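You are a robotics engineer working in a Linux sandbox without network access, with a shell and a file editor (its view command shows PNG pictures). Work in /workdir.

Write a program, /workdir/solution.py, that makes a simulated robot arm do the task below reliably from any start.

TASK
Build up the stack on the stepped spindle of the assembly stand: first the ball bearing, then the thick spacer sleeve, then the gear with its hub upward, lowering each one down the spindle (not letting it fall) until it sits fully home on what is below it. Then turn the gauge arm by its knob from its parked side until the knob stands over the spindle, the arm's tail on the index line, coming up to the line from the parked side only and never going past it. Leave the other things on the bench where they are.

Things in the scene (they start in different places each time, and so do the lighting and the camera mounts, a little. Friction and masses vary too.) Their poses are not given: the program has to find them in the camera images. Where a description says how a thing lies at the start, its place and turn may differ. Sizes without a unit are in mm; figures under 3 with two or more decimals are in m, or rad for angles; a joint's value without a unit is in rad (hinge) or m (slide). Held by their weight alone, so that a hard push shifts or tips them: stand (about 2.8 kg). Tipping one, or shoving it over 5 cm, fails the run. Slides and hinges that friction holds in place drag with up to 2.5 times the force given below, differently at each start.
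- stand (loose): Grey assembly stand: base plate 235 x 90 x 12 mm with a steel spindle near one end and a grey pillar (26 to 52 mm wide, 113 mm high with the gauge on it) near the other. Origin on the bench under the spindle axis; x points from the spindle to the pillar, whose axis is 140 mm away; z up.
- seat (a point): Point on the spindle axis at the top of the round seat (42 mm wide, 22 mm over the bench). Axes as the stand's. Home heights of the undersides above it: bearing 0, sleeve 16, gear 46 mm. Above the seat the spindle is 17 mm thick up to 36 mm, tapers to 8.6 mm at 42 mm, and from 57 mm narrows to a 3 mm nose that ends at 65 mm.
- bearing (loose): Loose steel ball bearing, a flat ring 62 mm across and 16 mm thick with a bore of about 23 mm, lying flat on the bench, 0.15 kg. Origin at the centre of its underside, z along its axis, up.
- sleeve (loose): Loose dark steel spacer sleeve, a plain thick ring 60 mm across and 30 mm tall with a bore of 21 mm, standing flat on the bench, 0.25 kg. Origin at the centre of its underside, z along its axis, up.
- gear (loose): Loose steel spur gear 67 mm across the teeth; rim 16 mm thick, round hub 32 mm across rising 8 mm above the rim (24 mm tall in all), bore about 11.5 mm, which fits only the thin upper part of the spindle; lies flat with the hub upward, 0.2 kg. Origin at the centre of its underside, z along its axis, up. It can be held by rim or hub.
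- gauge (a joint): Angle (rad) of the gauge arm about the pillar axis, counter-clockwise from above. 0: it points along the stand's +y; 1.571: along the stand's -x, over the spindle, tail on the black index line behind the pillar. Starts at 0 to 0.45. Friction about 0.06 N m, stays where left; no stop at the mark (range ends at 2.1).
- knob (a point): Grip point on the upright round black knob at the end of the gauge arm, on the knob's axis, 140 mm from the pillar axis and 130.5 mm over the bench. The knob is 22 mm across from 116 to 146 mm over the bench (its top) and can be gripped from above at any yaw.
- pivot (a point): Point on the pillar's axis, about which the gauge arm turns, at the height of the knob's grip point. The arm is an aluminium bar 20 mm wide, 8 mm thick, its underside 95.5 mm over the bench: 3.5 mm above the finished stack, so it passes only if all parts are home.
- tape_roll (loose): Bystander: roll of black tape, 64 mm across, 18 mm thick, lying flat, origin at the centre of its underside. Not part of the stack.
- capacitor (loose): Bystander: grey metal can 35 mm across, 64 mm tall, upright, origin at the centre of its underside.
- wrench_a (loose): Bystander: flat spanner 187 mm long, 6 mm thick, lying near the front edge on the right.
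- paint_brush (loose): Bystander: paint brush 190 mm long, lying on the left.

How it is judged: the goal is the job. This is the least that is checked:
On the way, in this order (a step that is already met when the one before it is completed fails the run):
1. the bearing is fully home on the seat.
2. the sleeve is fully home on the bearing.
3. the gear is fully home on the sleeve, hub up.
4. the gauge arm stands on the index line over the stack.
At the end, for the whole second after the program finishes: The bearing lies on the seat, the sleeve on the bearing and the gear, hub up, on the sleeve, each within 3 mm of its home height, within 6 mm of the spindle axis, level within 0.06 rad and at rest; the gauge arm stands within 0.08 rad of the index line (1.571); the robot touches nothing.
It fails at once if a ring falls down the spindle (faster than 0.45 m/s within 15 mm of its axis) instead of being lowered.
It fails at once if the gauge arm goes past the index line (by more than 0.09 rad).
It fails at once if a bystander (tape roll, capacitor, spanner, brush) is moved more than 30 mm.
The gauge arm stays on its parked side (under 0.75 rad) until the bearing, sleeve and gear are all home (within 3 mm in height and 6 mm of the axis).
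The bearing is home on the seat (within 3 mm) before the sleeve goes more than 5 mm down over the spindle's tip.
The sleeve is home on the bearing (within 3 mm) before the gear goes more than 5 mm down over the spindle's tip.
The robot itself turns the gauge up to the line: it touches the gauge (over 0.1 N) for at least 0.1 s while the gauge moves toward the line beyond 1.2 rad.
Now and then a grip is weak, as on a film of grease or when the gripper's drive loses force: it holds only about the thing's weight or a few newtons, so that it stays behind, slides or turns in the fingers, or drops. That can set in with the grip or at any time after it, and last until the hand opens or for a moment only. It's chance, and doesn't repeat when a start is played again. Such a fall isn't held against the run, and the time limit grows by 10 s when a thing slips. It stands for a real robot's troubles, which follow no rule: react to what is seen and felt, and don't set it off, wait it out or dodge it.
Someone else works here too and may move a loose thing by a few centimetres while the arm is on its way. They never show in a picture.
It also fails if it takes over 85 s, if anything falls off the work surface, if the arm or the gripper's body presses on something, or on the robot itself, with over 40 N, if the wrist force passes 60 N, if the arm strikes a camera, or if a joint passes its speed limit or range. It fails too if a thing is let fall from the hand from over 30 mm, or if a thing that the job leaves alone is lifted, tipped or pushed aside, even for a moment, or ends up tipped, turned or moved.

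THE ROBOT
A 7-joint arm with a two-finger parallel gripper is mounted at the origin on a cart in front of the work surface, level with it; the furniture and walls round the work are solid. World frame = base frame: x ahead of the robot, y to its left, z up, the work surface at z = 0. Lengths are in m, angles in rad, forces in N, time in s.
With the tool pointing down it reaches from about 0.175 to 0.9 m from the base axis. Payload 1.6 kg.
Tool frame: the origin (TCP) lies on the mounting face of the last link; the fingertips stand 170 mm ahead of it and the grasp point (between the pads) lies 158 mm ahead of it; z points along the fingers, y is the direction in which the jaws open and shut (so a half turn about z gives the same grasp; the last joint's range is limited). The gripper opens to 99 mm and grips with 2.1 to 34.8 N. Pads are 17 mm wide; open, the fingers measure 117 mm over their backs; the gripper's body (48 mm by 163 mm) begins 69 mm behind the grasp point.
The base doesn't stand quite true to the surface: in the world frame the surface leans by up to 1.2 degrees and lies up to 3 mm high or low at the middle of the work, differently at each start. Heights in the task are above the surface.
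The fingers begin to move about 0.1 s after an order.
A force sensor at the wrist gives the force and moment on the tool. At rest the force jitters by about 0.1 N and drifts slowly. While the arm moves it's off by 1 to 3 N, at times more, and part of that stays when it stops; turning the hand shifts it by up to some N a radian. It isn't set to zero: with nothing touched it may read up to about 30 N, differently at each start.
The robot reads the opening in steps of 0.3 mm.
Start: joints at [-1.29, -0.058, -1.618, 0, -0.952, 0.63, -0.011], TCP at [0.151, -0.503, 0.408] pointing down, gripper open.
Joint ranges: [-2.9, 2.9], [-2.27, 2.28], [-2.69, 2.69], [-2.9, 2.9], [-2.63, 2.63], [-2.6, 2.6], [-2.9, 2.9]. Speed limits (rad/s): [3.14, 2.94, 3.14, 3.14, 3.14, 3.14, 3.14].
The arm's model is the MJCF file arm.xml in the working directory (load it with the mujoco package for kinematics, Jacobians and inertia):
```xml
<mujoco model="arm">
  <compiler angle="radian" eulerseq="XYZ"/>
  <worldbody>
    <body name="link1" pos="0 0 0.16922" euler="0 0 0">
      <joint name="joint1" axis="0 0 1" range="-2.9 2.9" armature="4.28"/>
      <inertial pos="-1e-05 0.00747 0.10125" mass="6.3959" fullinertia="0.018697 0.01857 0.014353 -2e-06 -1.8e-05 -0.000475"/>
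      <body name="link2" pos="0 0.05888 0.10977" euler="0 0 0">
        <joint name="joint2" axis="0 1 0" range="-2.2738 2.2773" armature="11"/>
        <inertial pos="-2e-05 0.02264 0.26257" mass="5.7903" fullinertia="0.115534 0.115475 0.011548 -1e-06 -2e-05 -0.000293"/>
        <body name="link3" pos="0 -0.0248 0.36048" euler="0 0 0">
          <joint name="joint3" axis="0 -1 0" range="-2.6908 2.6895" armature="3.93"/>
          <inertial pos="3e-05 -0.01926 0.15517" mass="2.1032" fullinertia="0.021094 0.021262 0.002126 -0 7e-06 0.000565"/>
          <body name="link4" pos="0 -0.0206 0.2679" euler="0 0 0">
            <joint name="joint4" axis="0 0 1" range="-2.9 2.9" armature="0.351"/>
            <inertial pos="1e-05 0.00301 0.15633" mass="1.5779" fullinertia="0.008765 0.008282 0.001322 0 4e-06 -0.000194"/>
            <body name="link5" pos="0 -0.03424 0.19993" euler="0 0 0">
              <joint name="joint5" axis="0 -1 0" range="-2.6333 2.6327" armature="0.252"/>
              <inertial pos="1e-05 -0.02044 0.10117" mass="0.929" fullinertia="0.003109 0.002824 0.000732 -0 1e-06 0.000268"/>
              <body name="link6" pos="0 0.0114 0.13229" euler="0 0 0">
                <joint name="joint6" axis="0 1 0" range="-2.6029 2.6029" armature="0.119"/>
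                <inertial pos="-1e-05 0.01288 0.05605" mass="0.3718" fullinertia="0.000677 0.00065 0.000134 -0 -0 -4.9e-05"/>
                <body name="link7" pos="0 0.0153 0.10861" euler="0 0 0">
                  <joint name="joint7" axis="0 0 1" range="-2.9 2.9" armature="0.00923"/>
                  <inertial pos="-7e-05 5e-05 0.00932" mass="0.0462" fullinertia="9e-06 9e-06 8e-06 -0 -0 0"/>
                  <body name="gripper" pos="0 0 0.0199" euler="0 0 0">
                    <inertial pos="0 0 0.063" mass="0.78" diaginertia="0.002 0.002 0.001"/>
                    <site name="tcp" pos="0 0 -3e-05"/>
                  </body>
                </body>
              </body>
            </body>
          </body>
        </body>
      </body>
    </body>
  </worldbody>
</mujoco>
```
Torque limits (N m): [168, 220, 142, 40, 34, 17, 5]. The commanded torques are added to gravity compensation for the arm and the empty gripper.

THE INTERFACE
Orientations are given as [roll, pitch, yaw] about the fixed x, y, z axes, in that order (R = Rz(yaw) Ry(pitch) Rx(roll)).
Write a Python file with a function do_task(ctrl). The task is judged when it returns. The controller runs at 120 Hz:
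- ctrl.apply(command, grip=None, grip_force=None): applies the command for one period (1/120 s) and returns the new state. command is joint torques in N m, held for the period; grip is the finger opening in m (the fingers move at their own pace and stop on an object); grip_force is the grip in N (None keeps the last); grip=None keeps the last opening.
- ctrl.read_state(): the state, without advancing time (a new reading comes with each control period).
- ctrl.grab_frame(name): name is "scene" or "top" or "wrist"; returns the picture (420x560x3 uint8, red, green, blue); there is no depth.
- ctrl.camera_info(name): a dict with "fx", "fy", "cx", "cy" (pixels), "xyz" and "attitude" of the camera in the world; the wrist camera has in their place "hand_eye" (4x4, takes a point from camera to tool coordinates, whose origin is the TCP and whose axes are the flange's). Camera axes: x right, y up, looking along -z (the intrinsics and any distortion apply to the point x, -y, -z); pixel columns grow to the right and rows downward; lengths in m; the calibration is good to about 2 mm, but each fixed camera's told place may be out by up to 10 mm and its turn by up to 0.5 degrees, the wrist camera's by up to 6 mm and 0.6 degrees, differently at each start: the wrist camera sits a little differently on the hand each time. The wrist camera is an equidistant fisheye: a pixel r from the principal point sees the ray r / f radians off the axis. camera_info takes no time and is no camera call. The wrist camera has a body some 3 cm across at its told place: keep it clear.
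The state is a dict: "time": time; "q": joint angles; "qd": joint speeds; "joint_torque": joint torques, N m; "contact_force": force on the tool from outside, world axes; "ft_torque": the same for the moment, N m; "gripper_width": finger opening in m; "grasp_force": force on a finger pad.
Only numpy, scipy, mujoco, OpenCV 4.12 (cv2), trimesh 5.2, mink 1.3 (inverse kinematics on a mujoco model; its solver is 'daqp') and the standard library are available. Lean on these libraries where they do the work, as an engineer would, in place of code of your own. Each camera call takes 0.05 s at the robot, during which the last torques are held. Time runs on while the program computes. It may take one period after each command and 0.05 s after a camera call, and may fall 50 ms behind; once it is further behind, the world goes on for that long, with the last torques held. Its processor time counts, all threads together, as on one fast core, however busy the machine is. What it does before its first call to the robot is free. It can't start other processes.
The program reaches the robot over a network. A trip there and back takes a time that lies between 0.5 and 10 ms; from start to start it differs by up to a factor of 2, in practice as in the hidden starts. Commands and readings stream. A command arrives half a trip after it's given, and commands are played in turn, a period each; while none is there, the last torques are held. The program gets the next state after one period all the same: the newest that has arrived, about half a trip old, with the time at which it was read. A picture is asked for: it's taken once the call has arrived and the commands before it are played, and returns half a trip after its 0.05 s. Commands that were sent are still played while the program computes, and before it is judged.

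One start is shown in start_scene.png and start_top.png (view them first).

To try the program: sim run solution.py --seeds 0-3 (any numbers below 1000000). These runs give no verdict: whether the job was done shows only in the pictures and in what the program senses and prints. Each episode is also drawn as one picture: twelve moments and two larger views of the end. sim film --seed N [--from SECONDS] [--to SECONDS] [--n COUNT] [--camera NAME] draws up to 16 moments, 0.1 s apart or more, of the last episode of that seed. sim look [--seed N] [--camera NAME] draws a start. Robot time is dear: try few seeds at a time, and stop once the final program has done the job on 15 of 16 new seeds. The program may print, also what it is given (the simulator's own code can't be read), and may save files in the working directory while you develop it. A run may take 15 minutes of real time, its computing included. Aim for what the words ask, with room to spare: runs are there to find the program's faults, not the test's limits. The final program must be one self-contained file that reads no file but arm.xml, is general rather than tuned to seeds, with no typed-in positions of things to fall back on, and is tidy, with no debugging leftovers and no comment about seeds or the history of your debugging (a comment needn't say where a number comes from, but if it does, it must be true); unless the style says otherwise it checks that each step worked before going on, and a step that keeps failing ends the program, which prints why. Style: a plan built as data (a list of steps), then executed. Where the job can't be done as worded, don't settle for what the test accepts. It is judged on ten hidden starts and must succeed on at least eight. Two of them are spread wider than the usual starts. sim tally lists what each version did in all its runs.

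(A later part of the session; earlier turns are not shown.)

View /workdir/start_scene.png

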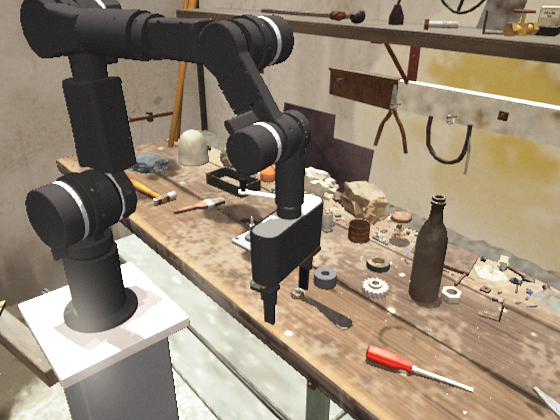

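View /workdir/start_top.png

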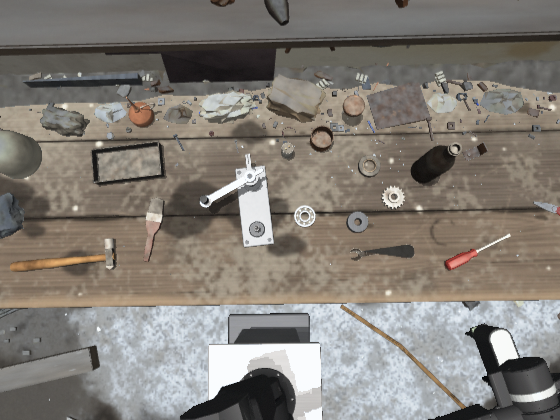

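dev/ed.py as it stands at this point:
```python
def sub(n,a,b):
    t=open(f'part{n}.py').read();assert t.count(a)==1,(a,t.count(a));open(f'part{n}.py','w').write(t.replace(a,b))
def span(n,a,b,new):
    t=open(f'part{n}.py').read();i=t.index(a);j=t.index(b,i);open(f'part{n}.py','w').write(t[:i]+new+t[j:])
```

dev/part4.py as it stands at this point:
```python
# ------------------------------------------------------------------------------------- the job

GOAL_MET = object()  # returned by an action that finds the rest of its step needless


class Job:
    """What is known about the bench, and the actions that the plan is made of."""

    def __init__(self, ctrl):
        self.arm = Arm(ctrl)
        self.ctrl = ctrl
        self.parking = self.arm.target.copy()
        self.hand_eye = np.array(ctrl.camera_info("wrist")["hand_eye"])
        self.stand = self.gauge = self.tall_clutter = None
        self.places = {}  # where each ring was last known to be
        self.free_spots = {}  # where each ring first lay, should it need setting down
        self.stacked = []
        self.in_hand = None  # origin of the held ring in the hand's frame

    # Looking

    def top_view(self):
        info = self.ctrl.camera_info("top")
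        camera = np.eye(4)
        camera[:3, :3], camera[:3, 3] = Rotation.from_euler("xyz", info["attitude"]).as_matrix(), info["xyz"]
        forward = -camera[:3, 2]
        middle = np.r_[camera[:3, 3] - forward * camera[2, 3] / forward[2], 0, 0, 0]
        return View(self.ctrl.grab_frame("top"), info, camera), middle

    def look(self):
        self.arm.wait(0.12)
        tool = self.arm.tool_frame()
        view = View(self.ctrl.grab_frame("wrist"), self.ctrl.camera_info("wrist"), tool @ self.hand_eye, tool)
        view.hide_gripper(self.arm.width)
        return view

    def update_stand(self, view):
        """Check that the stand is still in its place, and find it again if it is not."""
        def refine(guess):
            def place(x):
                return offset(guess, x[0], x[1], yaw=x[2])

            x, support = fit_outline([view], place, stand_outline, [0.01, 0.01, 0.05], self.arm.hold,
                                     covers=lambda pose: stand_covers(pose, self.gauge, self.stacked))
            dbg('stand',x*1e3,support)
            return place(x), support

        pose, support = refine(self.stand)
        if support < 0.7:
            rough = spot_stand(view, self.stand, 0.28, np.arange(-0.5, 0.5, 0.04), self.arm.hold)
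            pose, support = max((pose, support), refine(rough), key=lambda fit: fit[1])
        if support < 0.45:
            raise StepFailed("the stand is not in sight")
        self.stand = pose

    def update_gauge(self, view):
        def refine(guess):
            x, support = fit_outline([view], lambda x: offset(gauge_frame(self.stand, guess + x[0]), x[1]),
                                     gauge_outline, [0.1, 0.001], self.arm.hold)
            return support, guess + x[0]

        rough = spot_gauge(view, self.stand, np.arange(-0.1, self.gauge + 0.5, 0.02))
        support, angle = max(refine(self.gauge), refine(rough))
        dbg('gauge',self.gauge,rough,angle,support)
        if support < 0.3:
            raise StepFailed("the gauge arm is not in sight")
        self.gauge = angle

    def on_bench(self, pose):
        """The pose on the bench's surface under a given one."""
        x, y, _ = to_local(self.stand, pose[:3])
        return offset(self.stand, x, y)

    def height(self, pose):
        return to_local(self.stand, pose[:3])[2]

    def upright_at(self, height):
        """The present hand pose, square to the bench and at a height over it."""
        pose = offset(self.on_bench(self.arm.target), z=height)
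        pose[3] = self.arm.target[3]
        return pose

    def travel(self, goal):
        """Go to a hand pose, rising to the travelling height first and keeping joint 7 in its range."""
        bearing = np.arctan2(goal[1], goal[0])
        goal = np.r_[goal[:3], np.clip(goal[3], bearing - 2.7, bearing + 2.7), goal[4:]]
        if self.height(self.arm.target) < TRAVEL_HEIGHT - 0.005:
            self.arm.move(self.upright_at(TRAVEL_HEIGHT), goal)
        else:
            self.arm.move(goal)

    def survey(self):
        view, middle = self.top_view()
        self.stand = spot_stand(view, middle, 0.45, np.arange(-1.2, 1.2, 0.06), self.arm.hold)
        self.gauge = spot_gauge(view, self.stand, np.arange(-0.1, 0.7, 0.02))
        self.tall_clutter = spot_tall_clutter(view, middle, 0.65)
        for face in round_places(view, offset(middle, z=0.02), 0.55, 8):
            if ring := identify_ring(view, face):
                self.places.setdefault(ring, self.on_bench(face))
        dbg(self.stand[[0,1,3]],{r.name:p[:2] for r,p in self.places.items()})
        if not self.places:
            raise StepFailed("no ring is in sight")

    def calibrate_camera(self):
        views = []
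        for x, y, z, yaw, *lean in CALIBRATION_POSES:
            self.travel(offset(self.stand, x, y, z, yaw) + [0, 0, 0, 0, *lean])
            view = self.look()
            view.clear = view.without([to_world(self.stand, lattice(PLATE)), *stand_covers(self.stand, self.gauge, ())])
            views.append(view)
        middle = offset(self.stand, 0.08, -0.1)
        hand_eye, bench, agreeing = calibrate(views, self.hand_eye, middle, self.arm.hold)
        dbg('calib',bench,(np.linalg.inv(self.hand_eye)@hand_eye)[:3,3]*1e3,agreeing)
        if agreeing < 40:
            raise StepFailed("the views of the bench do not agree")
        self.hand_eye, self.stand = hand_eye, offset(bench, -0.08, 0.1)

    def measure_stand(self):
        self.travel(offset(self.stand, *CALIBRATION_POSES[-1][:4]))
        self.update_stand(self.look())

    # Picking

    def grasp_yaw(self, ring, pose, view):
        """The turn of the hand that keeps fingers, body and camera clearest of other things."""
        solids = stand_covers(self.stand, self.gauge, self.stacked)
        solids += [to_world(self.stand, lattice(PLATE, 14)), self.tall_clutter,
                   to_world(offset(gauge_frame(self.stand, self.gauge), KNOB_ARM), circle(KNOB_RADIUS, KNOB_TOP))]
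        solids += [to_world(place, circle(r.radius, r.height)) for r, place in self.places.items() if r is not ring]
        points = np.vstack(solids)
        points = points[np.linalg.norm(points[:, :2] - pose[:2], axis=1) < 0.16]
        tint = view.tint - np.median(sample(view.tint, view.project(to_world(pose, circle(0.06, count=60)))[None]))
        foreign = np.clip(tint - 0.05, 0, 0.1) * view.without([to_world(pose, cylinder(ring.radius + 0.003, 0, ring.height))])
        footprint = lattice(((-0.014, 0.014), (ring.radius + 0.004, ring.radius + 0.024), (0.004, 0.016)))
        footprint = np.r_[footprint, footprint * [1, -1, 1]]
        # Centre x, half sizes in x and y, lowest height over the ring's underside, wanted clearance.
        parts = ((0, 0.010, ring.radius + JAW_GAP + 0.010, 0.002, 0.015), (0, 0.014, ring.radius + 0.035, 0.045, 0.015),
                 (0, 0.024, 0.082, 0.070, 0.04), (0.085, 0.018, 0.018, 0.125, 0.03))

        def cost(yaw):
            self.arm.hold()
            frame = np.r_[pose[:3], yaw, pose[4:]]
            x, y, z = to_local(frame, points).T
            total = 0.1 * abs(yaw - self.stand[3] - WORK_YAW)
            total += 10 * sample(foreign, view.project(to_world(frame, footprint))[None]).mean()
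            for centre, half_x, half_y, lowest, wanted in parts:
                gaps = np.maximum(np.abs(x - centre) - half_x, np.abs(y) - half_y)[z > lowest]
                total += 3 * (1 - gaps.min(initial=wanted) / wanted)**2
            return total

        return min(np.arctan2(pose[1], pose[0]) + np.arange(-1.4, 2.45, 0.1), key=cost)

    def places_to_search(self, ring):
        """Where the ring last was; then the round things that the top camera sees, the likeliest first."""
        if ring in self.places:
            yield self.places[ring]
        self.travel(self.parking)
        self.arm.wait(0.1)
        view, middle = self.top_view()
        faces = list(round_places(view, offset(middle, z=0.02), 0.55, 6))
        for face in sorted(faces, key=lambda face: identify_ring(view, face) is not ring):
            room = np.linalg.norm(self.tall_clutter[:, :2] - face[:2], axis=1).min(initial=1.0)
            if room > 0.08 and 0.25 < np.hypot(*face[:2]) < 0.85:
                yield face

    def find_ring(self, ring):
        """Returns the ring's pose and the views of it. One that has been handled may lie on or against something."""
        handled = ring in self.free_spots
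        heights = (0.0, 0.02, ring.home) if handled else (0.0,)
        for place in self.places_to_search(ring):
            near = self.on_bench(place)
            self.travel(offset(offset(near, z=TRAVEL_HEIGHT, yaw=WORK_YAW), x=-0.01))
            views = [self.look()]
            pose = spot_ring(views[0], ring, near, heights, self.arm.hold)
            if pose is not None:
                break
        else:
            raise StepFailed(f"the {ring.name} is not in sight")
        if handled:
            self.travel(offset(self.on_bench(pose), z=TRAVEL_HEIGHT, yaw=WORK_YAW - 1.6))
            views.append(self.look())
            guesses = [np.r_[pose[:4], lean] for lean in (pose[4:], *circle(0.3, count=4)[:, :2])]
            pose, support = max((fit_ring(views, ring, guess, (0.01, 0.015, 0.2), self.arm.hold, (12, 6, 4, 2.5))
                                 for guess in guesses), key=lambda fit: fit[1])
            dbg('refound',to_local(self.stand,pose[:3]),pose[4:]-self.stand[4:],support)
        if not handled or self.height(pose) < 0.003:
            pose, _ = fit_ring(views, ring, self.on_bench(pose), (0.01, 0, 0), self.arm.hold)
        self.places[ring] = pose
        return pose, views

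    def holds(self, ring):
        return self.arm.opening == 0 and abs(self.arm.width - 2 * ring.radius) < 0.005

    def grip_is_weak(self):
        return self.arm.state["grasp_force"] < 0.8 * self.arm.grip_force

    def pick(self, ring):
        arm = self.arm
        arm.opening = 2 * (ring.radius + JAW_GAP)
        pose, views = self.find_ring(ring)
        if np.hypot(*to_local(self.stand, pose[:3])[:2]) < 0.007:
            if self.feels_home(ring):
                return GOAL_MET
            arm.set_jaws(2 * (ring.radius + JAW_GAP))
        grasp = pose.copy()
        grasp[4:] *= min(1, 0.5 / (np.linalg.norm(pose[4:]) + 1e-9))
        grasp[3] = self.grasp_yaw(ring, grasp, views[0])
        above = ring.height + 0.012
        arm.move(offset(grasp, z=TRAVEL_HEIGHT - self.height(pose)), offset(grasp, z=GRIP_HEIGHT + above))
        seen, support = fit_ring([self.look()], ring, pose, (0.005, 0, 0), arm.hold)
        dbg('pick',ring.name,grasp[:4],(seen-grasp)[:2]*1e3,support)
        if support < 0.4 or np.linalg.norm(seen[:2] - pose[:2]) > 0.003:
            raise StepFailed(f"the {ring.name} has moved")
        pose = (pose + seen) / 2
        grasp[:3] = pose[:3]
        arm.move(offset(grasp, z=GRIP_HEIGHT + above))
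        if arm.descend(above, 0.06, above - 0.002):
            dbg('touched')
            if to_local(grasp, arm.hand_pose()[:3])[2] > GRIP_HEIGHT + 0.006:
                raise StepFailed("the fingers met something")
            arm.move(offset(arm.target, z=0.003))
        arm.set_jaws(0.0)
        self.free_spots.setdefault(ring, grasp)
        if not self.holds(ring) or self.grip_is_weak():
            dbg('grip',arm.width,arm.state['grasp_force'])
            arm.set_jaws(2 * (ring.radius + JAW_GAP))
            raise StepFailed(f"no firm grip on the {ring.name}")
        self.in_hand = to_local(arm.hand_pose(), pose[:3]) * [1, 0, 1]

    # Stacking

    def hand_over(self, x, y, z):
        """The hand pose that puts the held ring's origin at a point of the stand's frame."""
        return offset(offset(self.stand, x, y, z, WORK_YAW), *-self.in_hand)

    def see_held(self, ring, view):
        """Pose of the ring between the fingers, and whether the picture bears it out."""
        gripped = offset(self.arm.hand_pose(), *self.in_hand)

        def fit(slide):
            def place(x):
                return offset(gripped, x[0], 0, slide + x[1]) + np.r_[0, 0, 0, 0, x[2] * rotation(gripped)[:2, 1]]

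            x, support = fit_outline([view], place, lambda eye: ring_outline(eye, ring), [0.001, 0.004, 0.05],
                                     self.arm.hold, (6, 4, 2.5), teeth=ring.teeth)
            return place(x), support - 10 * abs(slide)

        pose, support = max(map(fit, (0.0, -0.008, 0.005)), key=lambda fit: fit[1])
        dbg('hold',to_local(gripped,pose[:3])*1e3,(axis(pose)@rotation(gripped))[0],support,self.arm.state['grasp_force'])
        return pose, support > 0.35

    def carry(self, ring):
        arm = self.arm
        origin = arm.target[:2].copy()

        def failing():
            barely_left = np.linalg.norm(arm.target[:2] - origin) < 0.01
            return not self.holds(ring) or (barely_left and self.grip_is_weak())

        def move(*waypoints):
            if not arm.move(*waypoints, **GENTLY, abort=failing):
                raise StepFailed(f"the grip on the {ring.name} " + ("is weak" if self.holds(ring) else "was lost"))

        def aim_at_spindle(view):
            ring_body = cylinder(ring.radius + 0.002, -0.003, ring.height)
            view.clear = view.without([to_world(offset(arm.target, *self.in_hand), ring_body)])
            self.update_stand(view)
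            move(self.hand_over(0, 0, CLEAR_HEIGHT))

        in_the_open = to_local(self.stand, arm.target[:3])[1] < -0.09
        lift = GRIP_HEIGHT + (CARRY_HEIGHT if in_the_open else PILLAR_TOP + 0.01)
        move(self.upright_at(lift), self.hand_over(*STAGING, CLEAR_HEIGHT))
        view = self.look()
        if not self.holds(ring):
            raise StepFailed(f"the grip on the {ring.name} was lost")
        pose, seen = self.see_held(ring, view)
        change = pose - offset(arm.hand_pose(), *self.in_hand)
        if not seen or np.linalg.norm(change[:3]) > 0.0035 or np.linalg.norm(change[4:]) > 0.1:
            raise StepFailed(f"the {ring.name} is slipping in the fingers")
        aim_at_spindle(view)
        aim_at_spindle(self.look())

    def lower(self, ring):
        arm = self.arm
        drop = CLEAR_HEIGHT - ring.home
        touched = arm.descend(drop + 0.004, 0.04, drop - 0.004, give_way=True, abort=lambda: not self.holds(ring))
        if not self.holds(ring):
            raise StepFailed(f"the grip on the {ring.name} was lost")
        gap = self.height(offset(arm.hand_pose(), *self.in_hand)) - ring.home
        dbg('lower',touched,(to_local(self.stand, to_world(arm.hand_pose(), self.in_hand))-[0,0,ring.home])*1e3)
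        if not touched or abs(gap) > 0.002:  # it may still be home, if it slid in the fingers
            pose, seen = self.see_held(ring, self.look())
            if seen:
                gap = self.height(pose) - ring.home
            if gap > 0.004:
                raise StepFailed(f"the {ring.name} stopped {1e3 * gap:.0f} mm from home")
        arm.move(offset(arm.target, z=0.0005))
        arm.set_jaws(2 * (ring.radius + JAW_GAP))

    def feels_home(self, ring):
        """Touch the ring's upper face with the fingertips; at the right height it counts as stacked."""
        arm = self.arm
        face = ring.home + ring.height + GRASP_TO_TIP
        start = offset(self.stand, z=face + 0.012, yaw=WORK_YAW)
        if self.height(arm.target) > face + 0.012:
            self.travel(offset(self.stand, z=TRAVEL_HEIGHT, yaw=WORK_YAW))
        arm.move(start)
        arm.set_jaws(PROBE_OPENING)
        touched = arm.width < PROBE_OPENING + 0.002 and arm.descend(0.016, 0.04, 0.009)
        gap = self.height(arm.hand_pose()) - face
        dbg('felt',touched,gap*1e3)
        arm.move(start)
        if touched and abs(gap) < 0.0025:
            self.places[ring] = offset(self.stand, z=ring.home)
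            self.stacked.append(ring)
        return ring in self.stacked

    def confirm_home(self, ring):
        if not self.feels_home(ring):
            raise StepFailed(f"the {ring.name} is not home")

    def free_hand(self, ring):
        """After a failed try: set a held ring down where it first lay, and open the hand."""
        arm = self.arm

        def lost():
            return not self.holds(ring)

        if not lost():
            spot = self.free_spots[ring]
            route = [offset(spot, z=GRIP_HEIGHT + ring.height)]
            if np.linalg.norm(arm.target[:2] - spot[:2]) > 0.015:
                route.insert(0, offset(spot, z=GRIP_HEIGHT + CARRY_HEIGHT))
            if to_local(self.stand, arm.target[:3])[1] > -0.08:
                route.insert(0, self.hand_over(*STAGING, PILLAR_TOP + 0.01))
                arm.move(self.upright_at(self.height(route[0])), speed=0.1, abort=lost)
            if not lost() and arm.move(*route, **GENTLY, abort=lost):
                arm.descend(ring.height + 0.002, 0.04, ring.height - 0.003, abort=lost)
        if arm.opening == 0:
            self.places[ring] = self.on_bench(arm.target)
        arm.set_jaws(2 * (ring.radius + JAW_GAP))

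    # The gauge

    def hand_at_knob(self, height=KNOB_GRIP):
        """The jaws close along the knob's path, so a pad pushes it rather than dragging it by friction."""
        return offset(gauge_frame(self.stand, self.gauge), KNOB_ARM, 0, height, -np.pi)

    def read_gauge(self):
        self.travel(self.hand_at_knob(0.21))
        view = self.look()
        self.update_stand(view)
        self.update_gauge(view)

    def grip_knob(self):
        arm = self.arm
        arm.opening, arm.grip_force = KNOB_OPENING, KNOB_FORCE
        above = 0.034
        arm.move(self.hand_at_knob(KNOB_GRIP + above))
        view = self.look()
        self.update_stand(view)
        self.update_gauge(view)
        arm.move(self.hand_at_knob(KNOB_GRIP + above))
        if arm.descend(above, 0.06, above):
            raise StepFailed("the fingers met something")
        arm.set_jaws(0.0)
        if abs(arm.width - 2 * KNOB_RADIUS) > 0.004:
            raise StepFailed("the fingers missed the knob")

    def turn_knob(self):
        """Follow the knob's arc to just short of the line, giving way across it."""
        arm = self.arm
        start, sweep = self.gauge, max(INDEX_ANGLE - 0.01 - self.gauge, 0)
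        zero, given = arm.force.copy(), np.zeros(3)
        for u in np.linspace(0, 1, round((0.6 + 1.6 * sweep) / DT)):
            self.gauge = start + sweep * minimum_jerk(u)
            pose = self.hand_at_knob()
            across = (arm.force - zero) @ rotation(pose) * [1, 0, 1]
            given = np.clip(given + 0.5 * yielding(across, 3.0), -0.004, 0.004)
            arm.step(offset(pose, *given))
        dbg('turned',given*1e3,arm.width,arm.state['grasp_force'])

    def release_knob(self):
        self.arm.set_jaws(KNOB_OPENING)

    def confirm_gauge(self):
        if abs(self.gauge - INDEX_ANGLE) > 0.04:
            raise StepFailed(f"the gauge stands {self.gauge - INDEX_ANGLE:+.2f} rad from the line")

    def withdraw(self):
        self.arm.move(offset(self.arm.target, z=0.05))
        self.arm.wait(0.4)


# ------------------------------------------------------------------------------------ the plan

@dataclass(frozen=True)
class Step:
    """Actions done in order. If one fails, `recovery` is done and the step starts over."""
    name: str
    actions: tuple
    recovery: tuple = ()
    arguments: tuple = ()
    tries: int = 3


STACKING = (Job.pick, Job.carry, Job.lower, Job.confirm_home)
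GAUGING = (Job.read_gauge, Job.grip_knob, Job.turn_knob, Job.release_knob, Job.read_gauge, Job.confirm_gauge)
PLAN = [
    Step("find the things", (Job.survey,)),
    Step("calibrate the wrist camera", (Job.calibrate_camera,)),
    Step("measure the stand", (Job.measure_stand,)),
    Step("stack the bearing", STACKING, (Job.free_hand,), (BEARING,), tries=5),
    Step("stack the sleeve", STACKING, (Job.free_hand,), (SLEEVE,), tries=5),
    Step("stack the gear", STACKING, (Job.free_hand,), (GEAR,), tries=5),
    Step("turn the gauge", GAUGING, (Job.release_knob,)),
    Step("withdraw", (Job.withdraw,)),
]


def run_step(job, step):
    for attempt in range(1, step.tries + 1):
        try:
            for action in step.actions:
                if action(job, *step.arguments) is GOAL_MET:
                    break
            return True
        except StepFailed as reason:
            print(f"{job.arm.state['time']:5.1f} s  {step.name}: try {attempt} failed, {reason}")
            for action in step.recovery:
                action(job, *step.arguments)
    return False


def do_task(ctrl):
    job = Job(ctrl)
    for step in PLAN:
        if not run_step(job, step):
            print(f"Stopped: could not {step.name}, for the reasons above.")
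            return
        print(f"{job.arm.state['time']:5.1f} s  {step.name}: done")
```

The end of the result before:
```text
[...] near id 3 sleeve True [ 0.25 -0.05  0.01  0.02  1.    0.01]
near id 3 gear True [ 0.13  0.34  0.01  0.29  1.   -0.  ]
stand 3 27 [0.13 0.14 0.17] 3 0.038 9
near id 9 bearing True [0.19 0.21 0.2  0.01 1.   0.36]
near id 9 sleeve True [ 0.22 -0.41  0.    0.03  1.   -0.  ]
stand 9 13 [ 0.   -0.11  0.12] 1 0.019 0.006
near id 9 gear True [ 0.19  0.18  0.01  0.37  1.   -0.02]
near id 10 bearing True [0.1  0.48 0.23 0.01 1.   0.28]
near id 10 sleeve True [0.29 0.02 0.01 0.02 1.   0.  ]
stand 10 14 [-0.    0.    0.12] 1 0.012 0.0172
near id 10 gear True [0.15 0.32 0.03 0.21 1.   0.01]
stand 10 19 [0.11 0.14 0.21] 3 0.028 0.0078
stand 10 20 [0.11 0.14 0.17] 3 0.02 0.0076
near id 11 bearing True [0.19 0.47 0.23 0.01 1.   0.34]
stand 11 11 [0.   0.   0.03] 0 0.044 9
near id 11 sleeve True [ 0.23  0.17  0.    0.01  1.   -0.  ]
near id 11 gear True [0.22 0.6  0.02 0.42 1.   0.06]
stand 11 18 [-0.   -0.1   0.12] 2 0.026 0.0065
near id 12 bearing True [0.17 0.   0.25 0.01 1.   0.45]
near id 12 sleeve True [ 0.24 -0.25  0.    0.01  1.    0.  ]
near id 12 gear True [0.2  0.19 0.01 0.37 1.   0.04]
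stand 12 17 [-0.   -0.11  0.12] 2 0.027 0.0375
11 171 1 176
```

```bash
cd /workdir/dev; python - <<'E'
from ed import *
span(4,"        pose, support = refine(self.stand)","        if support < 0.45",'''        rough = spot_stand(view, self.stand, 0.26, np.arange(-0.4, 0.41, 0.04), self.arm.hold)
        pose, support = max(refine(self.stand), refine(rough), key=lambda fit: fit[1])
''')
sub(4,'"""Check that the stand is still in its place, and find it again if it is not."""','"""Measure the stand\'s place anew, since it may have been moved."""')
span(4,"        seen, support = fit_ring([self.look()]","            raise StepFailed(f\"the {ring.name} has moved",'''        view = self.look()
        seen, support = fit_ring([view], ring, pose, (0.005, 0, 0), arm.hold)
        dbg('pick',ring.name,grasp[:4],(seen-grasp)[:2]*1e3,support)
        recognised = support > 0.6 or (support > 0.35 and identify_ring(view, offset(seen, z=ring.height)) is ring)
        if not recognised or np.linalg.norm(seen[:2] - pose[:2]) > 0.003:
''')
E
python t12.py | grep -v "near id"
cat > build.sh <<'E'
cd /workdir; cat dev/part[1-4].py | grep -v -e '^ *dbg(' -e '^ *FEAT.append' > solution.py; python -m py_compile solution.py; rm -rf __pycache__
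E
bash build.sh; cd ..; awk 'length>120' solution.py; sed -n '/- motion/,$p' solution.py
```

```text
[ 0.4211 -0.0422  0.0032 -0.2421  0.0107 -0.0184] [0.1  0.12 0.01 0.01 1.   0.85]
[ 0.4202 -0.0437  0.0001 -0.2421 -0.0044 -0.0005] [ 0.09 -0.29  0.01  0.    1.    1.05]
stand 1 13 [-0.   -0.11  0.12] 1 0.015 0.0067
near accepted 1 gear 0.039 0.40449438202247195 None
stand 1 17 [-0.   -0.1   0.12] 2 0.044 0.0067
stand 2 13 [-0.   -0.1   0.12] 1 0.017 0.0064
stand 2 13 [-0.   -0.1   0.12] 1 0.04 0.0064
stand 3 27 [0.13 0.14 0.17] 3 0.038 9
stand 3 27 [0.13 0.14 0.17] 3 0.015 0.0175
stand 3 27 [0.13 0.14 0.17] 3 0.028 9
stand 9 13 [ 0.   -0.11  0.12] 1 0.019 0.006
stand 11 11 [0.   0.   0.03] 0 0.039 9
stand 11 11 [0.   0.   0.03] 0 0.044 9
stand 11 18 [-0.   -0.1   0.12] 2 0.026 0.0067
11 171 1 176
        foreign = np.clip(tint - 0.05, 0, 0.1) * view.without([to_world(pose, cylinder(ring.radius + 0.003, 0, ring.height))])
# -------------------------------------------------------------------------------------- motion

def minimum_jerk(u):
    return u**3 * (10 - 15 * u + 6 * u**2)


def yielding(force, threshold):
    """How far the hand gives way to a force in one period."""
    size = np.linalg.norm(force) + 1e-9
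    return 0.003 * DT * np.clip(size - threshold, 0, 6) * force / size


class Arm:
    """Computed-torque control of the hand.

    A hand pose has its origin at the grasp point, z up along the tool, y along the jaws' travel
    and the wrist camera on its +x side.
    """

    HAND_TO_TOOL = np.diag([-1.0, 1.0, -1.0])
    BANDWIDTH = np.array([18, 18, 18, 22, 22, 24, 32.0])
    TORQUE_LIMIT = 0.7 * np.array([168, 220, 142, 40, 34, 17, 5])
    JOINT_SPEED = 2.2

    def __init__(self, ctrl):
        self.model = mujoco.MjModel.from_xml_path("arm.xml")
        self.model.opt.gravity[:] = 0  # the robot compensates for gravity itself
        self.data = mujoco.MjData(self.model)
        self.config = mink.Configuration(self.model)
        self.reach_task = mink.FrameTask("tcp", "site", position_cost=1.0, orientation_cost=1.0)
        self.posture_task = mink.PostureTask(self.model, cost=0.05 * np.eye(7)[5])  # joint 6 is the spare one
        self.ctrl = ctrl
        self.state = ctrl.read_state()
        self.q_ref, self.v_ref, self.integral = self.state["q"].copy(), np.zeros(7), np.zeros(7)
        self.config.update(self.q_ref)
        self.posture = self.q_ref.copy()
        self.target = self.hand_pose()
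        self.force = self.state["contact_force"].copy()
        self.opening, self.grip_force = FULL_OPEN, GRIP_FORCE
        self.stepped_at = time.process_time()

    @property
    def width(self):
        return self.state["gripper_width"]

    def tool_frame(self):
        self.data.qpos[:] = self.state["q"]
        mujoco.mj_kinematics(self.model, self.data)
        frame = np.eye(4)
        frame[:3, :3], frame[:3, 3] = self.data.site_xmat[0].reshape(3, 3), self.data.site_xpos[0]
        return frame

    def hand_pose(self):
        tool = self.tool_frame()
        pose = np.r_[tool[:3, 3] + TCP_TO_GRASP * tool[:3, 2], 0.0, lean_to(-tool[:3, 2])]
        x, y, _ = -tool[:3, 0] @ rotation(pose)
        pose[3] = np.arctan2(y, x)
        return pose

    def step(self, target=None):
        """Run one control period toward a hand pose, or hold the last one."""
        if target is not None:
            self.target = target.copy()
            self.reach_task.set_target(mink.SE3.from_rotation_and_translation(
                mink.SO3.from_matrix(rotation(target) @ self.HAND_TO_TOOL), to_world(target, [0, 0, TCP_TO_GRASP])))
            far = np.clip((np.hypot(*target[:2]) - 0.55) / 0.35, 0, 1)  # joint 6 unfolds to spare the elbow
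            self.posture_task.set_target(self.posture + 0.8 * far**2 * (3 - 2 * far) * np.eye(7)[5])
            for _ in range(2):
                self.config.integrate_inplace(mink.solve_ik(
                    self.config, [self.reach_task, self.posture_task], DT, "daqp", damping=1e-8, limits=[]), DT)
        q = self.config.q
        v = (q - self.q_ref) / DT
        error = self.q_ref - 0.5 * DT * self.v_ref - self.state["q"]
        self.integral += 5 * DT * np.clip(error, -0.004, 0.004)
        self.data.qpos[:], self.data.qvel[:] = self.state["q"], v
        self.data.qacc[:] = (np.clip((v - self.v_ref) / DT, -15, 15) + self.BANDWIDTH**2 * (error + self.integral)
                             + 1.7 * self.BANDWIDTH * (self.v_ref - self.state["qd"]))
        mujoco.mj_inverse(self.model, self.data)
        self.q_ref, self.v_ref = q, v
        torque = np.clip(self.data.qfrc_inverse, -self.TORQUE_LIMIT, self.TORQUE_LIMIT)
        self.state = self.ctrl.apply(torque, self.opening, self.grip_force)
        self.force += 0.3 * (self.state["contact_force"] - self.force)
        self.stepped_at = time.process_time()

    def hold(self):
        """Keep the control loop running during a long computation."""
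        if time.process_time() - self.stepped_at > 0.8 * DT:
            self.step()

    def wait(self, seconds):
        for _ in range(round(seconds / DT)):
            self.step()

    def move(self, *waypoints, speed=0.6, acceleration=2.5, abort=None):
        """Move through hand poses by overlapping minimum-jerk legs. False if `abort()` ended the move."""
        points = np.array([self.target, *waypoints])
        legs = np.diff(points, axis=0)
        length = np.linalg.norm(legs[:, :3], axis=1) + 0.3 * np.linalg.norm(legs[:, 4:], axis=1)
        turn = np.abs(legs[:, 3]) + np.linalg.norm(legs[:, 4:], axis=1)
        spans = np.max([1.875 * length / speed, np.sqrt(5.8 * length / acceleration),
                        1.875 * turn / self.JOINT_SPEED, np.sqrt(5.8 * turn / 12)], axis=0).clip(0.1)
        starts = np.r_[0, np.cumsum(spans[:-1] - 0.4 * np.minimum(spans[:-1], spans[1:]))]
        clock, rate, pace = 0.0, 1.0, 1.0
        while clock < starts[-1] + spans[-1] and rate > 0:
            if rate < 1 or (abort and abort()):
                rate -= DT / 0.2
            pace = min(1.0, pace * self.JOINT_SPEED / (np.abs(self.v_ref).max() + 1e-9))
            clock += rate * pace * DT
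            u = np.clip((clock - starts) / spans, 0, 1)
            self.step(points[0] + minimum_jerk(u) @ legs)
        return rate == 1

    def descend(self, distance, speed, slow_from, give_way=False, abort=None):
        """Go down the hand's axis until something bears a few newtons; True if so.

        Contact is expected beyond `slow_from`. With `give_way` the hand yields to sideways forces,
        so that the spindle can guide a ring.
        """
        self.wait(0.08)
        zero, up, pose = self.force.copy(), axis(self.target), self.target.copy()
        travelled, velocity, pressed_for, free_for = 0.0, 0.0, 0.0, np.inf
        for _ in range(round(8 / DT)):
            force = self.force - zero
            push = force @ up
            pressed_for, free_for = (pressed_for + DT, 0.0) if push > 4 else (0.0, free_for + DT)
            patience = 0.02 if travelled > slow_from else 0.15
            if travelled >= distance or pressed_for > patience or (abort and abort()):
                break
            if free_for < 0.2:
                velocity = CREEP * np.clip(1 - push / 7, -1.5, 1)
            else:
                braking = np.sqrt(CREEP**2 + 0.8 * max(slow_from - travelled, 0))
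                velocity = min(velocity + 0.5 * DT, speed, braking)
            pose[:3] += give_way * yielding(force - push * up, 2.0) - velocity * DT * up
            travelled += velocity * DT
            self.step(pose)
        return travelled < distance

    def set_jaws(self, opening):
        """Order an opening and wait until the fingers have stopped."""
        self.opening = opening
        self.wait(0.15)
        for _ in range(20):
            before = self.width
            self.wait(0.06)
            if abs(self.width - before) < 0.0005:
                break


# ------------------------------------------------------------------------------------- the job

GOAL_MET = object()  # returned by an action that finds the rest of its step needless


class Job:
    """What is known about the bench, and the actions that the plan is made of."""

    def __init__(self, ctrl):
        self.arm = Arm(ctrl)
        self.ctrl = ctrl
        self.parking = self.arm.target.copy()
        self.hand_eye = np.array(ctrl.camera_info("wrist")["hand_eye"])
        self.stand = self.gauge = self.tall_clutter = None
        self.places = {}  # where each ring was last known to be
        self.free_spots = {}  # where each ring first lay, should it need setting down
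        self.stacked = []
        self.in_hand = None  # origin of the held ring in the hand's frame

    # Looking

    def top_view(self):
        info = self.ctrl.camera_info("top")
        camera = np.eye(4)
        camera[:3, :3], camera[:3, 3] = Rotation.from_euler("xyz", info["attitude"]).as_matrix(), info["xyz"]
        forward = -camera[:3, 2]
        middle = np.r_[camera[:3, 3] - forward * camera[2, 3] / forward[2], 0, 0, 0]
        return View(self.ctrl.grab_frame("top"), info, camera), middle

    def look(self):
        self.arm.wait(0.12)
        tool = self.arm.tool_frame()
        view = View(self.ctrl.grab_frame("wrist"), self.ctrl.camera_info("wrist"), tool @ self.hand_eye, tool)
        view.hide_gripper(self.arm.width)
        return view

    def update_stand(self, view):
        """Measure the stand's place anew, since it may have been moved."""
        def refine(guess):
            def place(x):
                return offset(guess, x[0], x[1], yaw=x[2])

            x, support = fit_outline([view], place, stand_outline, [0.01, 0.01, 0.05], self.arm.hold,
                                     covers=lambda pose: stand_covers(pose, self.gauge, self.stacked))
            return place(x), support

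        rough = spot_stand(view, self.stand, 0.26, np.arange(-0.4, 0.41, 0.04), self.arm.hold)
        pose, support = max(refine(self.stand), refine(rough), key=lambda fit: fit[1])
        if support < 0.45:
            raise StepFailed("the stand is not in sight")
        self.stand = pose

    def update_gauge(self, view):
        def refine(guess):
            x, support = fit_outline([view], lambda x: offset(gauge_frame(self.stand, guess + x[0]), x[1]),
                                     gauge_outline, [0.1, 0.001], self.arm.hold)
            return support, guess + x[0]

        rough = spot_gauge(view, self.stand, np.arange(-0.1, self.gauge + 0.5, 0.02))
        support, angle = max(refine(self.gauge), refine(rough))
        if support < 0.3:
            raise StepFailed("the gauge arm is not in sight")
        self.gauge = angle

    def on_bench(self, pose):
        """The pose on the bench's surface under a given one."""
        x, y, _ = to_local(self.stand, pose[:3])
        return offset(self.stand, x, y)

    def height(self, pose):
        return to_local(self.stand, pose[:3])[2]

    def upright_at(self, height):
        """The present hand pose, square to the bench and at a height over it."""
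        pose = offset(self.on_bench(self.arm.target), z=height)
        pose[3] = self.arm.target[3]
        return pose

    def travel(self, goal):
        """Go to a hand pose, rising to the travelling height first and keeping joint 7 in its range."""
        bearing = np.arctan2(goal[1], goal[0])
        goal = np.r_[goal[:3], np.clip(goal[3], bearing - 2.7, bearing + 2.7), goal[4:]]
        if self.height(self.arm.target) < TRAVEL_HEIGHT - 0.005:
            self.arm.move(self.upright_at(TRAVEL_HEIGHT), goal)
        else:
            self.arm.move(goal)

    def survey(self):
        view, middle = self.top_view()
        self.stand = spot_stand(view, middle, 0.45, np.arange(-1.2, 1.2, 0.06), self.arm.hold)
        self.gauge = spot_gauge(view, self.stand, np.arange(-0.1, 0.7, 0.02))
        self.tall_clutter = spot_tall_clutter(view, middle, 0.65)
        for face in round_places(view, offset(middle, z=0.02), 0.55, 8):
            if ring := identify_ring(view, face):
                self.places.setdefault(ring, self.on_bench(face))
        if not self.places:
            raise StepFailed("no ring is in sight")

    def calibrate_camera(self):
        views = []
        for x, y, z, yaw, *lean in CALIBRATION_POSES:
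            self.travel(offset(self.stand, x, y, z, yaw) + [0, 0, 0, 0, *lean])
            view = self.look()
            view.clear = view.without([to_world(self.stand, lattice(PLATE)), *stand_covers(self.stand, self.gauge, ())])
            views.append(view)
        middle = offset(self.stand, 0.08, -0.1)
        hand_eye, bench, agreeing = calibrate(views, self.hand_eye, middle, self.arm.hold)
        if agreeing < 40:
            raise StepFailed("the views of the bench do not agree")
        self.hand_eye, self.stand = hand_eye, offset(bench, -0.08, 0.1)

    def measure_stand(self):
        self.travel(offset(self.stand, *CALIBRATION_POSES[-1][:4]))
        self.update_stand(self.look())

    # Picking

    def grasp_yaw(self, ring, pose, view):
        """The turn of the hand that keeps fingers, body and camera clearest of other things."""
        solids = stand_covers(self.stand, self.gauge, self.stacked)
        solids += [to_world(self.stand, lattice(PLATE, 14)), self.tall_clutter,
                   to_world(offset(gauge_frame(self.stand, self.gauge), KNOB_ARM), circle(KNOB_RADIUS, KNOB_TOP))]
        solids += [to_world(place, circle(r.radius, r.height)) for r, place in self.places.items() if r is not ring]
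        points = np.vstack(solids)
        points = points[np.linalg.norm(points[:, :2] - pose[:2], axis=1) < 0.16]
        tint = view.tint - np.median(sample(view.tint, view.project(to_world(pose, circle(0.06, count=60)))[None]))
        foreign = np.clip(tint - 0.05, 0, 0.1) * view.without([to_world(pose, cylinder(ring.radius + 0.003, 0, ring.height))])
        footprint = lattice(((-0.014, 0.014), (ring.radius + 0.004, ring.radius + 0.024), (0.004, 0.016)))
        footprint = np.r_[footprint, footprint * [1, -1, 1]]
        # Centre x, half sizes in x and y, lowest height over the ring's underside, wanted clearance.
        parts = ((0, 0.010, ring.radius + JAW_GAP + 0.010, 0.002, 0.015), (0, 0.014, ring.radius + 0.035, 0.045, 0.015),
                 (0, 0.024, 0.082, 0.070, 0.04), (0.085, 0.018, 0.018, 0.125, 0.03))

        def cost(yaw):
            self.arm.hold()
            frame = np.r_[pose[:3], yaw, pose[4:]]
            x, y, z = to_local(frame, points).T
            total = 0.1 * abs(yaw - self.stand[3] - WORK_YAW)
            total += 10 * sample(foreign, view.project(to_world(frame, footprint))[None]).mean()
            for centre, half_x, half_y, lowest, wanted in parts:
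                gaps = np.maximum(np.abs(x - centre) - half_x, np.abs(y) - half_y)[z > lowest]
                total += 3 * (1 - gaps.min(initial=wanted) / wanted)**2
            return total

        return min(np.arctan2(pose[1], pose[0]) + np.arange(-1.4, 2.45, 0.1), key=cost)

    def places_to_search(self, ring):
        """Where the ring last was; then the round things that the top camera sees, the likeliest first."""
        if ring in self.places:
            yield self.places[ring]
        self.travel(self.parking)
        self.arm.wait(0.1)
        view, middle = self.top_view()
        faces = list(round_places(view, offset(middle, z=0.02), 0.55, 6))
        for face in sorted(faces, key=lambda face: identify_ring(view, face) is not ring):
            room = np.linalg.norm(self.tall_clutter[:, :2] - face[:2], axis=1).min(initial=1.0)
            if room > 0.08 and 0.25 < np.hypot(*face[:2]) < 0.85:
                yield face

    def find_ring(self, ring):
        """Returns the ring's pose and the views of it. One that has been handled may lie on or against something."""
        handled = ring in self.free_spots
        heights = (0.0, 0.02, ring.home) if handled else (0.0,)
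        for place in self.places_to_search(ring):
            near = self.on_bench(place)
            self.travel(offset(offset(near, z=TRAVEL_HEIGHT, yaw=WORK_YAW), x=-0.01))
            views = [self.look()]
            pose = spot_ring(views[0], ring, near, heights, self.arm.hold)
            if pose is not None:
                break
        else:
            raise StepFailed(f"the {ring.name} is not in sight")
        if handled:
            self.travel(offset(self.on_bench(pose), z=TRAVEL_HEIGHT, yaw=WORK_YAW - 1.6))
            views.append(self.look())
            guesses = [np.r_[pose[:4], lean] for lean in (pose[4:], *circle(0.3, count=4)[:, :2])]
            pose, support = max((fit_ring(views, ring, guess, (0.01, 0.015, 0.2), self.arm.hold, (12, 6, 4, 2.5))
                                 for guess in guesses), key=lambda fit: fit[1])
        if not handled or self.height(pose) < 0.003:
            pose, _ = fit_ring(views, ring, self.on_bench(pose), (0.01, 0, 0), self.arm.hold)
        self.places[ring] = pose
        return pose, views

    def holds(self, ring):
        return self.arm.opening == 0 and abs(self.arm.width - 2 * ring.radius) < 0.005

    def grip_is_weak(self):
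        return self.arm.state["grasp_force"] < 0.8 * self.arm.grip_force

    def pick(self, ring):
        arm = self.arm
        arm.opening = 2 * (ring.radius + JAW_GAP)
        pose, views = self.find_ring(ring)
        if np.hypot(*to_local(self.stand, pose[:3])[:2]) < 0.007:
            if self.feels_home(ring):
                return GOAL_MET
            arm.set_jaws(2 * (ring.radius + JAW_GAP))
        grasp = pose.copy()
        grasp[4:] *= min(1, 0.5 / (np.linalg.norm(pose[4:]) + 1e-9))
        grasp[3] = self.grasp_yaw(ring, grasp, views[0])
        above = ring.height + 0.012
        arm.move(offset(grasp, z=TRAVEL_HEIGHT - self.height(pose)), offset(grasp, z=GRIP_HEIGHT + above))
        view = self.look()
        seen, support = fit_ring([view], ring, pose, (0.005, 0, 0), arm.hold)
        recognised = support > 0.6 or (support > 0.35 and identify_ring(view, offset(seen, z=ring.height)) is ring)
        if not recognised or np.linalg.norm(seen[:2] - pose[:2]) > 0.003:
            raise StepFailed(f"the {ring.name} has moved")
        pose = (pose + seen) / 2
        grasp[:3] = pose[:3]
        arm.move(offset(grasp, z=GRIP_HEIGHT + above))
        if arm.descend(above, 0.06, above - 0.002):
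            if to_local(grasp, arm.hand_pose()[:3])[2] > GRIP_HEIGHT + 0.006:
                raise StepFailed("the fingers met something")
            arm.move(offset(arm.target, z=0.003))
        arm.set_jaws(0.0)
        self.free_spots.setdefault(ring, grasp)
        if not self.holds(ring) or self.grip_is_weak():
            arm.set_jaws(2 * (ring.radius + JAW_GAP))
            raise StepFailed(f"no firm grip on the {ring.name}")
        self.in_hand = to_local(arm.hand_pose(), pose[:3]) * [1, 0, 1]

    # Stacking

    def hand_over(self, x, y, z):
        """The hand pose that puts the held ring's origin at a point of the stand's frame."""
        return offset(offset(self.stand, x, y, z, WORK_YAW), *-self.in_hand)

    def see_held(self, ring, view):
        """Pose of the ring between the fingers, and whether the picture bears it out."""
        gripped = offset(self.arm.hand_pose(), *self.in_hand)

        def fit(slide):
            def place(x):
                return offset(gripped, x[0], 0, slide + x[1]) + np.r_[0, 0, 0, 0, x[2] * rotation(gripped)[:2, 1]]

            x, support = fit_outline([view], place, lambda eye: ring_outline(eye, ring), [0.001, 0.004, 0.05],
                                     self.arm.hold, (6, 4, 2.5), teeth=ring.teeth)
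            return place(x), support - 10 * abs(slide)

        pose, support = max(map(fit, (0.0, -0.008, 0.005)), key=lambda fit: fit[1])
        return pose, support > 0.35

    def carry(self, ring):
        arm = self.arm
        origin = arm.target[:2].copy()

        def failing():
            barely_left = np.linalg.norm(arm.target[:2] - origin) < 0.01
            return not self.holds(ring) or (barely_left and self.grip_is_weak())

        def move(*waypoints):
            if not arm.move(*waypoints, **GENTLY, abort=failing):
                raise StepFailed(f"the grip on the {ring.name} " + ("is weak" if self.holds(ring) else "was lost"))

        def aim_at_spindle(view):
            ring_body = cylinder(ring.radius + 0.002, -0.003, ring.height)
            view.clear = view.without([to_world(offset(arm.target, *self.in_hand), ring_body)])
            self.update_stand(view)
            move(self.hand_over(0, 0, CLEAR_HEIGHT))

        in_the_open = to_local(self.stand, arm.target[:3])[1] < -0.09
        lift = GRIP_HEIGHT + (CARRY_HEIGHT if in_the_open else PILLAR_TOP + 0.01)
        move(self.upright_at(lift), self.hand_over(*STAGING, CLEAR_HEIGHT))
        view = self.look()
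        if not self.holds(ring):
            raise StepFailed(f"the grip on the {ring.name} was lost")
        pose, seen = self.see_held(ring, view)
        change = pose - offset(arm.hand_pose(), *self.in_hand)
        if not seen or np.linalg.norm(change[:3]) > 0.0035 or np.linalg.norm(change[4:]) > 0.1:
            raise StepFailed(f"the {ring.name} is slipping in the fingers")
        aim_at_spindle(view)
        aim_at_spindle(self.look())

    def lower(self, ring):
        arm = self.arm
        drop = CLEAR_HEIGHT - ring.home
        touched = arm.descend(drop + 0.004, 0.04, drop - 0.004, give_way=True, abort=lambda: not self.holds(ring))
        if not self.holds(ring):
            raise StepFailed(f"the grip on the {ring.name} was lost")
        gap = self.height(offset(arm.hand_pose(), *self.in_hand)) - ring.home
        if not touched or abs(gap) > 0.002:  # it may still be home, if it slid in the fingers
            pose, seen = self.see_held(ring, self.look())
            if seen:
                gap = self.height(pose) - ring.home
            if gap > 0.004:
                raise StepFailed(f"the {ring.name} stopped {1e3 * gap:.0f} mm from home")
        arm.move(offset(arm.target, z=0.0005))
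        arm.set_jaws(2 * (ring.radius + JAW_GAP))

    def feels_home(self, ring):
        """Touch the ring's upper face with the fingertips; at the right height it counts as stacked."""
        arm = self.arm
        face = ring.home + ring.height + GRASP_TO_TIP
        start = offset(self.stand, z=face + 0.012, yaw=WORK_YAW)
        if self.height(arm.target) > face + 0.012:
            self.travel(offset(self.stand, z=TRAVEL_HEIGHT, yaw=WORK_YAW))
        arm.move(start)
        arm.set_jaws(PROBE_OPENING)
        touched = arm.width < PROBE_OPENING + 0.002 and arm.descend(0.016, 0.04, 0.009)
        gap = self.height(arm.hand_pose()) - face
        arm.move(start)
        if touched and abs(gap) < 0.0025:
            self.places[ring] = offset(self.stand, z=ring.home)
            self.stacked.append(ring)
        return ring in self.stacked

    def confirm_home(self, ring):
        if not self.feels_home(ring):
            raise StepFailed(f"the {ring.name} is not home")

    def free_hand(self, ring):
        """After a failed try: set a held ring down where it first lay, and open the hand."""
        arm = self.arm

        def lost():
            return not self.holds(ring)

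        if not lost():
            spot = self.free_spots[ring]
            route = [offset(spot, z=GRIP_HEIGHT + ring.height)]
            if np.linalg.norm(arm.target[:2] - spot[:2]) > 0.015:
                route.insert(0, offset(spot, z=GRIP_HEIGHT + CARRY_HEIGHT))
            if to_local(self.stand, arm.target[:3])[1] > -0.08:
                route.insert(0, self.hand_over(*STAGING, PILLAR_TOP + 0.01))
                arm.move(self.upright_at(self.height(route[0])), speed=0.1, abort=lost)
            if not lost() and arm.move(*route, **GENTLY, abort=lost):
                arm.descend(ring.height + 0.002, 0.04, ring.height - 0.003, abort=lost)
        if arm.opening == 0:
            self.places[ring] = self.on_bench(arm.target)
        arm.set_jaws(2 * (ring.radius + JAW_GAP))

    # The gauge

    def hand_at_knob(self, height=KNOB_GRIP):
        """The jaws close along the knob's path, so a pad pushes it rather than dragging it by friction."""
        return offset(gauge_frame(self.stand, self.gauge), KNOB_ARM, 0, height, -np.pi)

    def read_gauge(self):
        self.travel(self.hand_at_knob(0.21))
        view = self.look()
        self.update_stand(view)
        self.update_gauge(view)

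    def grip_knob(self):
        arm = self.arm
        arm.opening, arm.grip_force = KNOB_OPENING, KNOB_FORCE
        above = 0.034
        arm.move(self.hand_at_knob(KNOB_GRIP + above))
        view = self.look()
        self.update_stand(view)
        self.update_gauge(view)
        arm.move(self.hand_at_knob(KNOB_GRIP + above))
        if arm.descend(above, 0.06, above):
            raise StepFailed("the fingers met something")
        arm.set_jaws(0.0)
        if abs(arm.width - 2 * KNOB_RADIUS) > 0.004:
            raise StepFailed("the fingers missed the knob")

    def turn_knob(self):
        """Follow the knob's arc to just short of the line, giving way across it."""
        arm = self.arm
        start, sweep = self.gauge, max(INDEX_ANGLE - 0.01 - self.gauge, 0)
        zero, given = arm.force.copy(), np.zeros(3)
        for u in np.linspace(0, 1, round((0.6 + 1.6 * sweep) / DT)):
            self.gauge = start + sweep * minimum_jerk(u)
            pose = self.hand_at_knob()
            across = (arm.force - zero) @ rotation(pose) * [1, 0, 1]
            given = np.clip(given + 0.5 * yielding(across, 3.0), -0.004, 0.004)
            arm.step(offset(pose, *given))

    def release_knob(self):
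        self.arm.set_jaws(KNOB_OPENING)

    def confirm_gauge(self):
        if abs(self.gauge - INDEX_ANGLE) > 0.04:
            raise StepFailed(f"the gauge stands {self.gauge - INDEX_ANGLE:+.2f} rad from the line")

    def withdraw(self):
        self.arm.move(offset(self.arm.target, z=0.05))
        self.arm.wait(0.4)


# ------------------------------------------------------------------------------------ the plan

@dataclass(frozen=True)
class Step:
    """Actions done in order. If one fails, `recovery` is done and the step starts over."""
    name: str
    actions: tuple
    recovery: tuple = ()
    arguments: tuple = ()
    tries: int = 3


STACKING = (Job.pick, Job.carry, Job.lower, Job.confirm_home)
GAUGING = (Job.read_gauge, Job.grip_knob, Job.turn_knob, Job.release_knob, Job.read_gauge, Job.confirm_gauge)
PLAN = [
    Step("find the things", (Job.survey,)),
    Step("calibrate the wrist camera", (Job.calibrate_camera,)),
    Step("measure the stand", (Job.measure_stand,)),
    Step("stack the bearing", STACKING, (Job.free_hand,), (BEARING,), tries=5),
    Step("stack the sleeve", STACKING, (Job.free_hand,), (SLEEVE,), tries=5),
    Step("stack the gear", STACKING, (Job.free_hand,), (GEAR,), tries=5),
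    Step("turn the gauge", GAUGING, (Job.release_knob,)),
    Step("withdraw", (Job.withdraw,)),
]


def run_step(job, step):
    for attempt in range(1, step.tries + 1):
        try:
            for action in step.actions:
                if action(job, *step.arguments) is GOAL_MET:
                    break
            return True
        except StepFailed as reason:
            print(f"{job.arm.state['time']:5.1f} s  {step.name}: try {attempt} failed, {reason}")
            for action in step.recovery:
                action(job, *step.arguments)
    return False


def do_task(ctrl):
    job = Job(ctrl)
    for step in PLAN:
        if not run_step(job, step):
            print(f"Stopped: could not {step.name}, for the reasons above.")
            return
        print(f"{job.arm.state['time']:5.1f} s  {step.name}: done")
```

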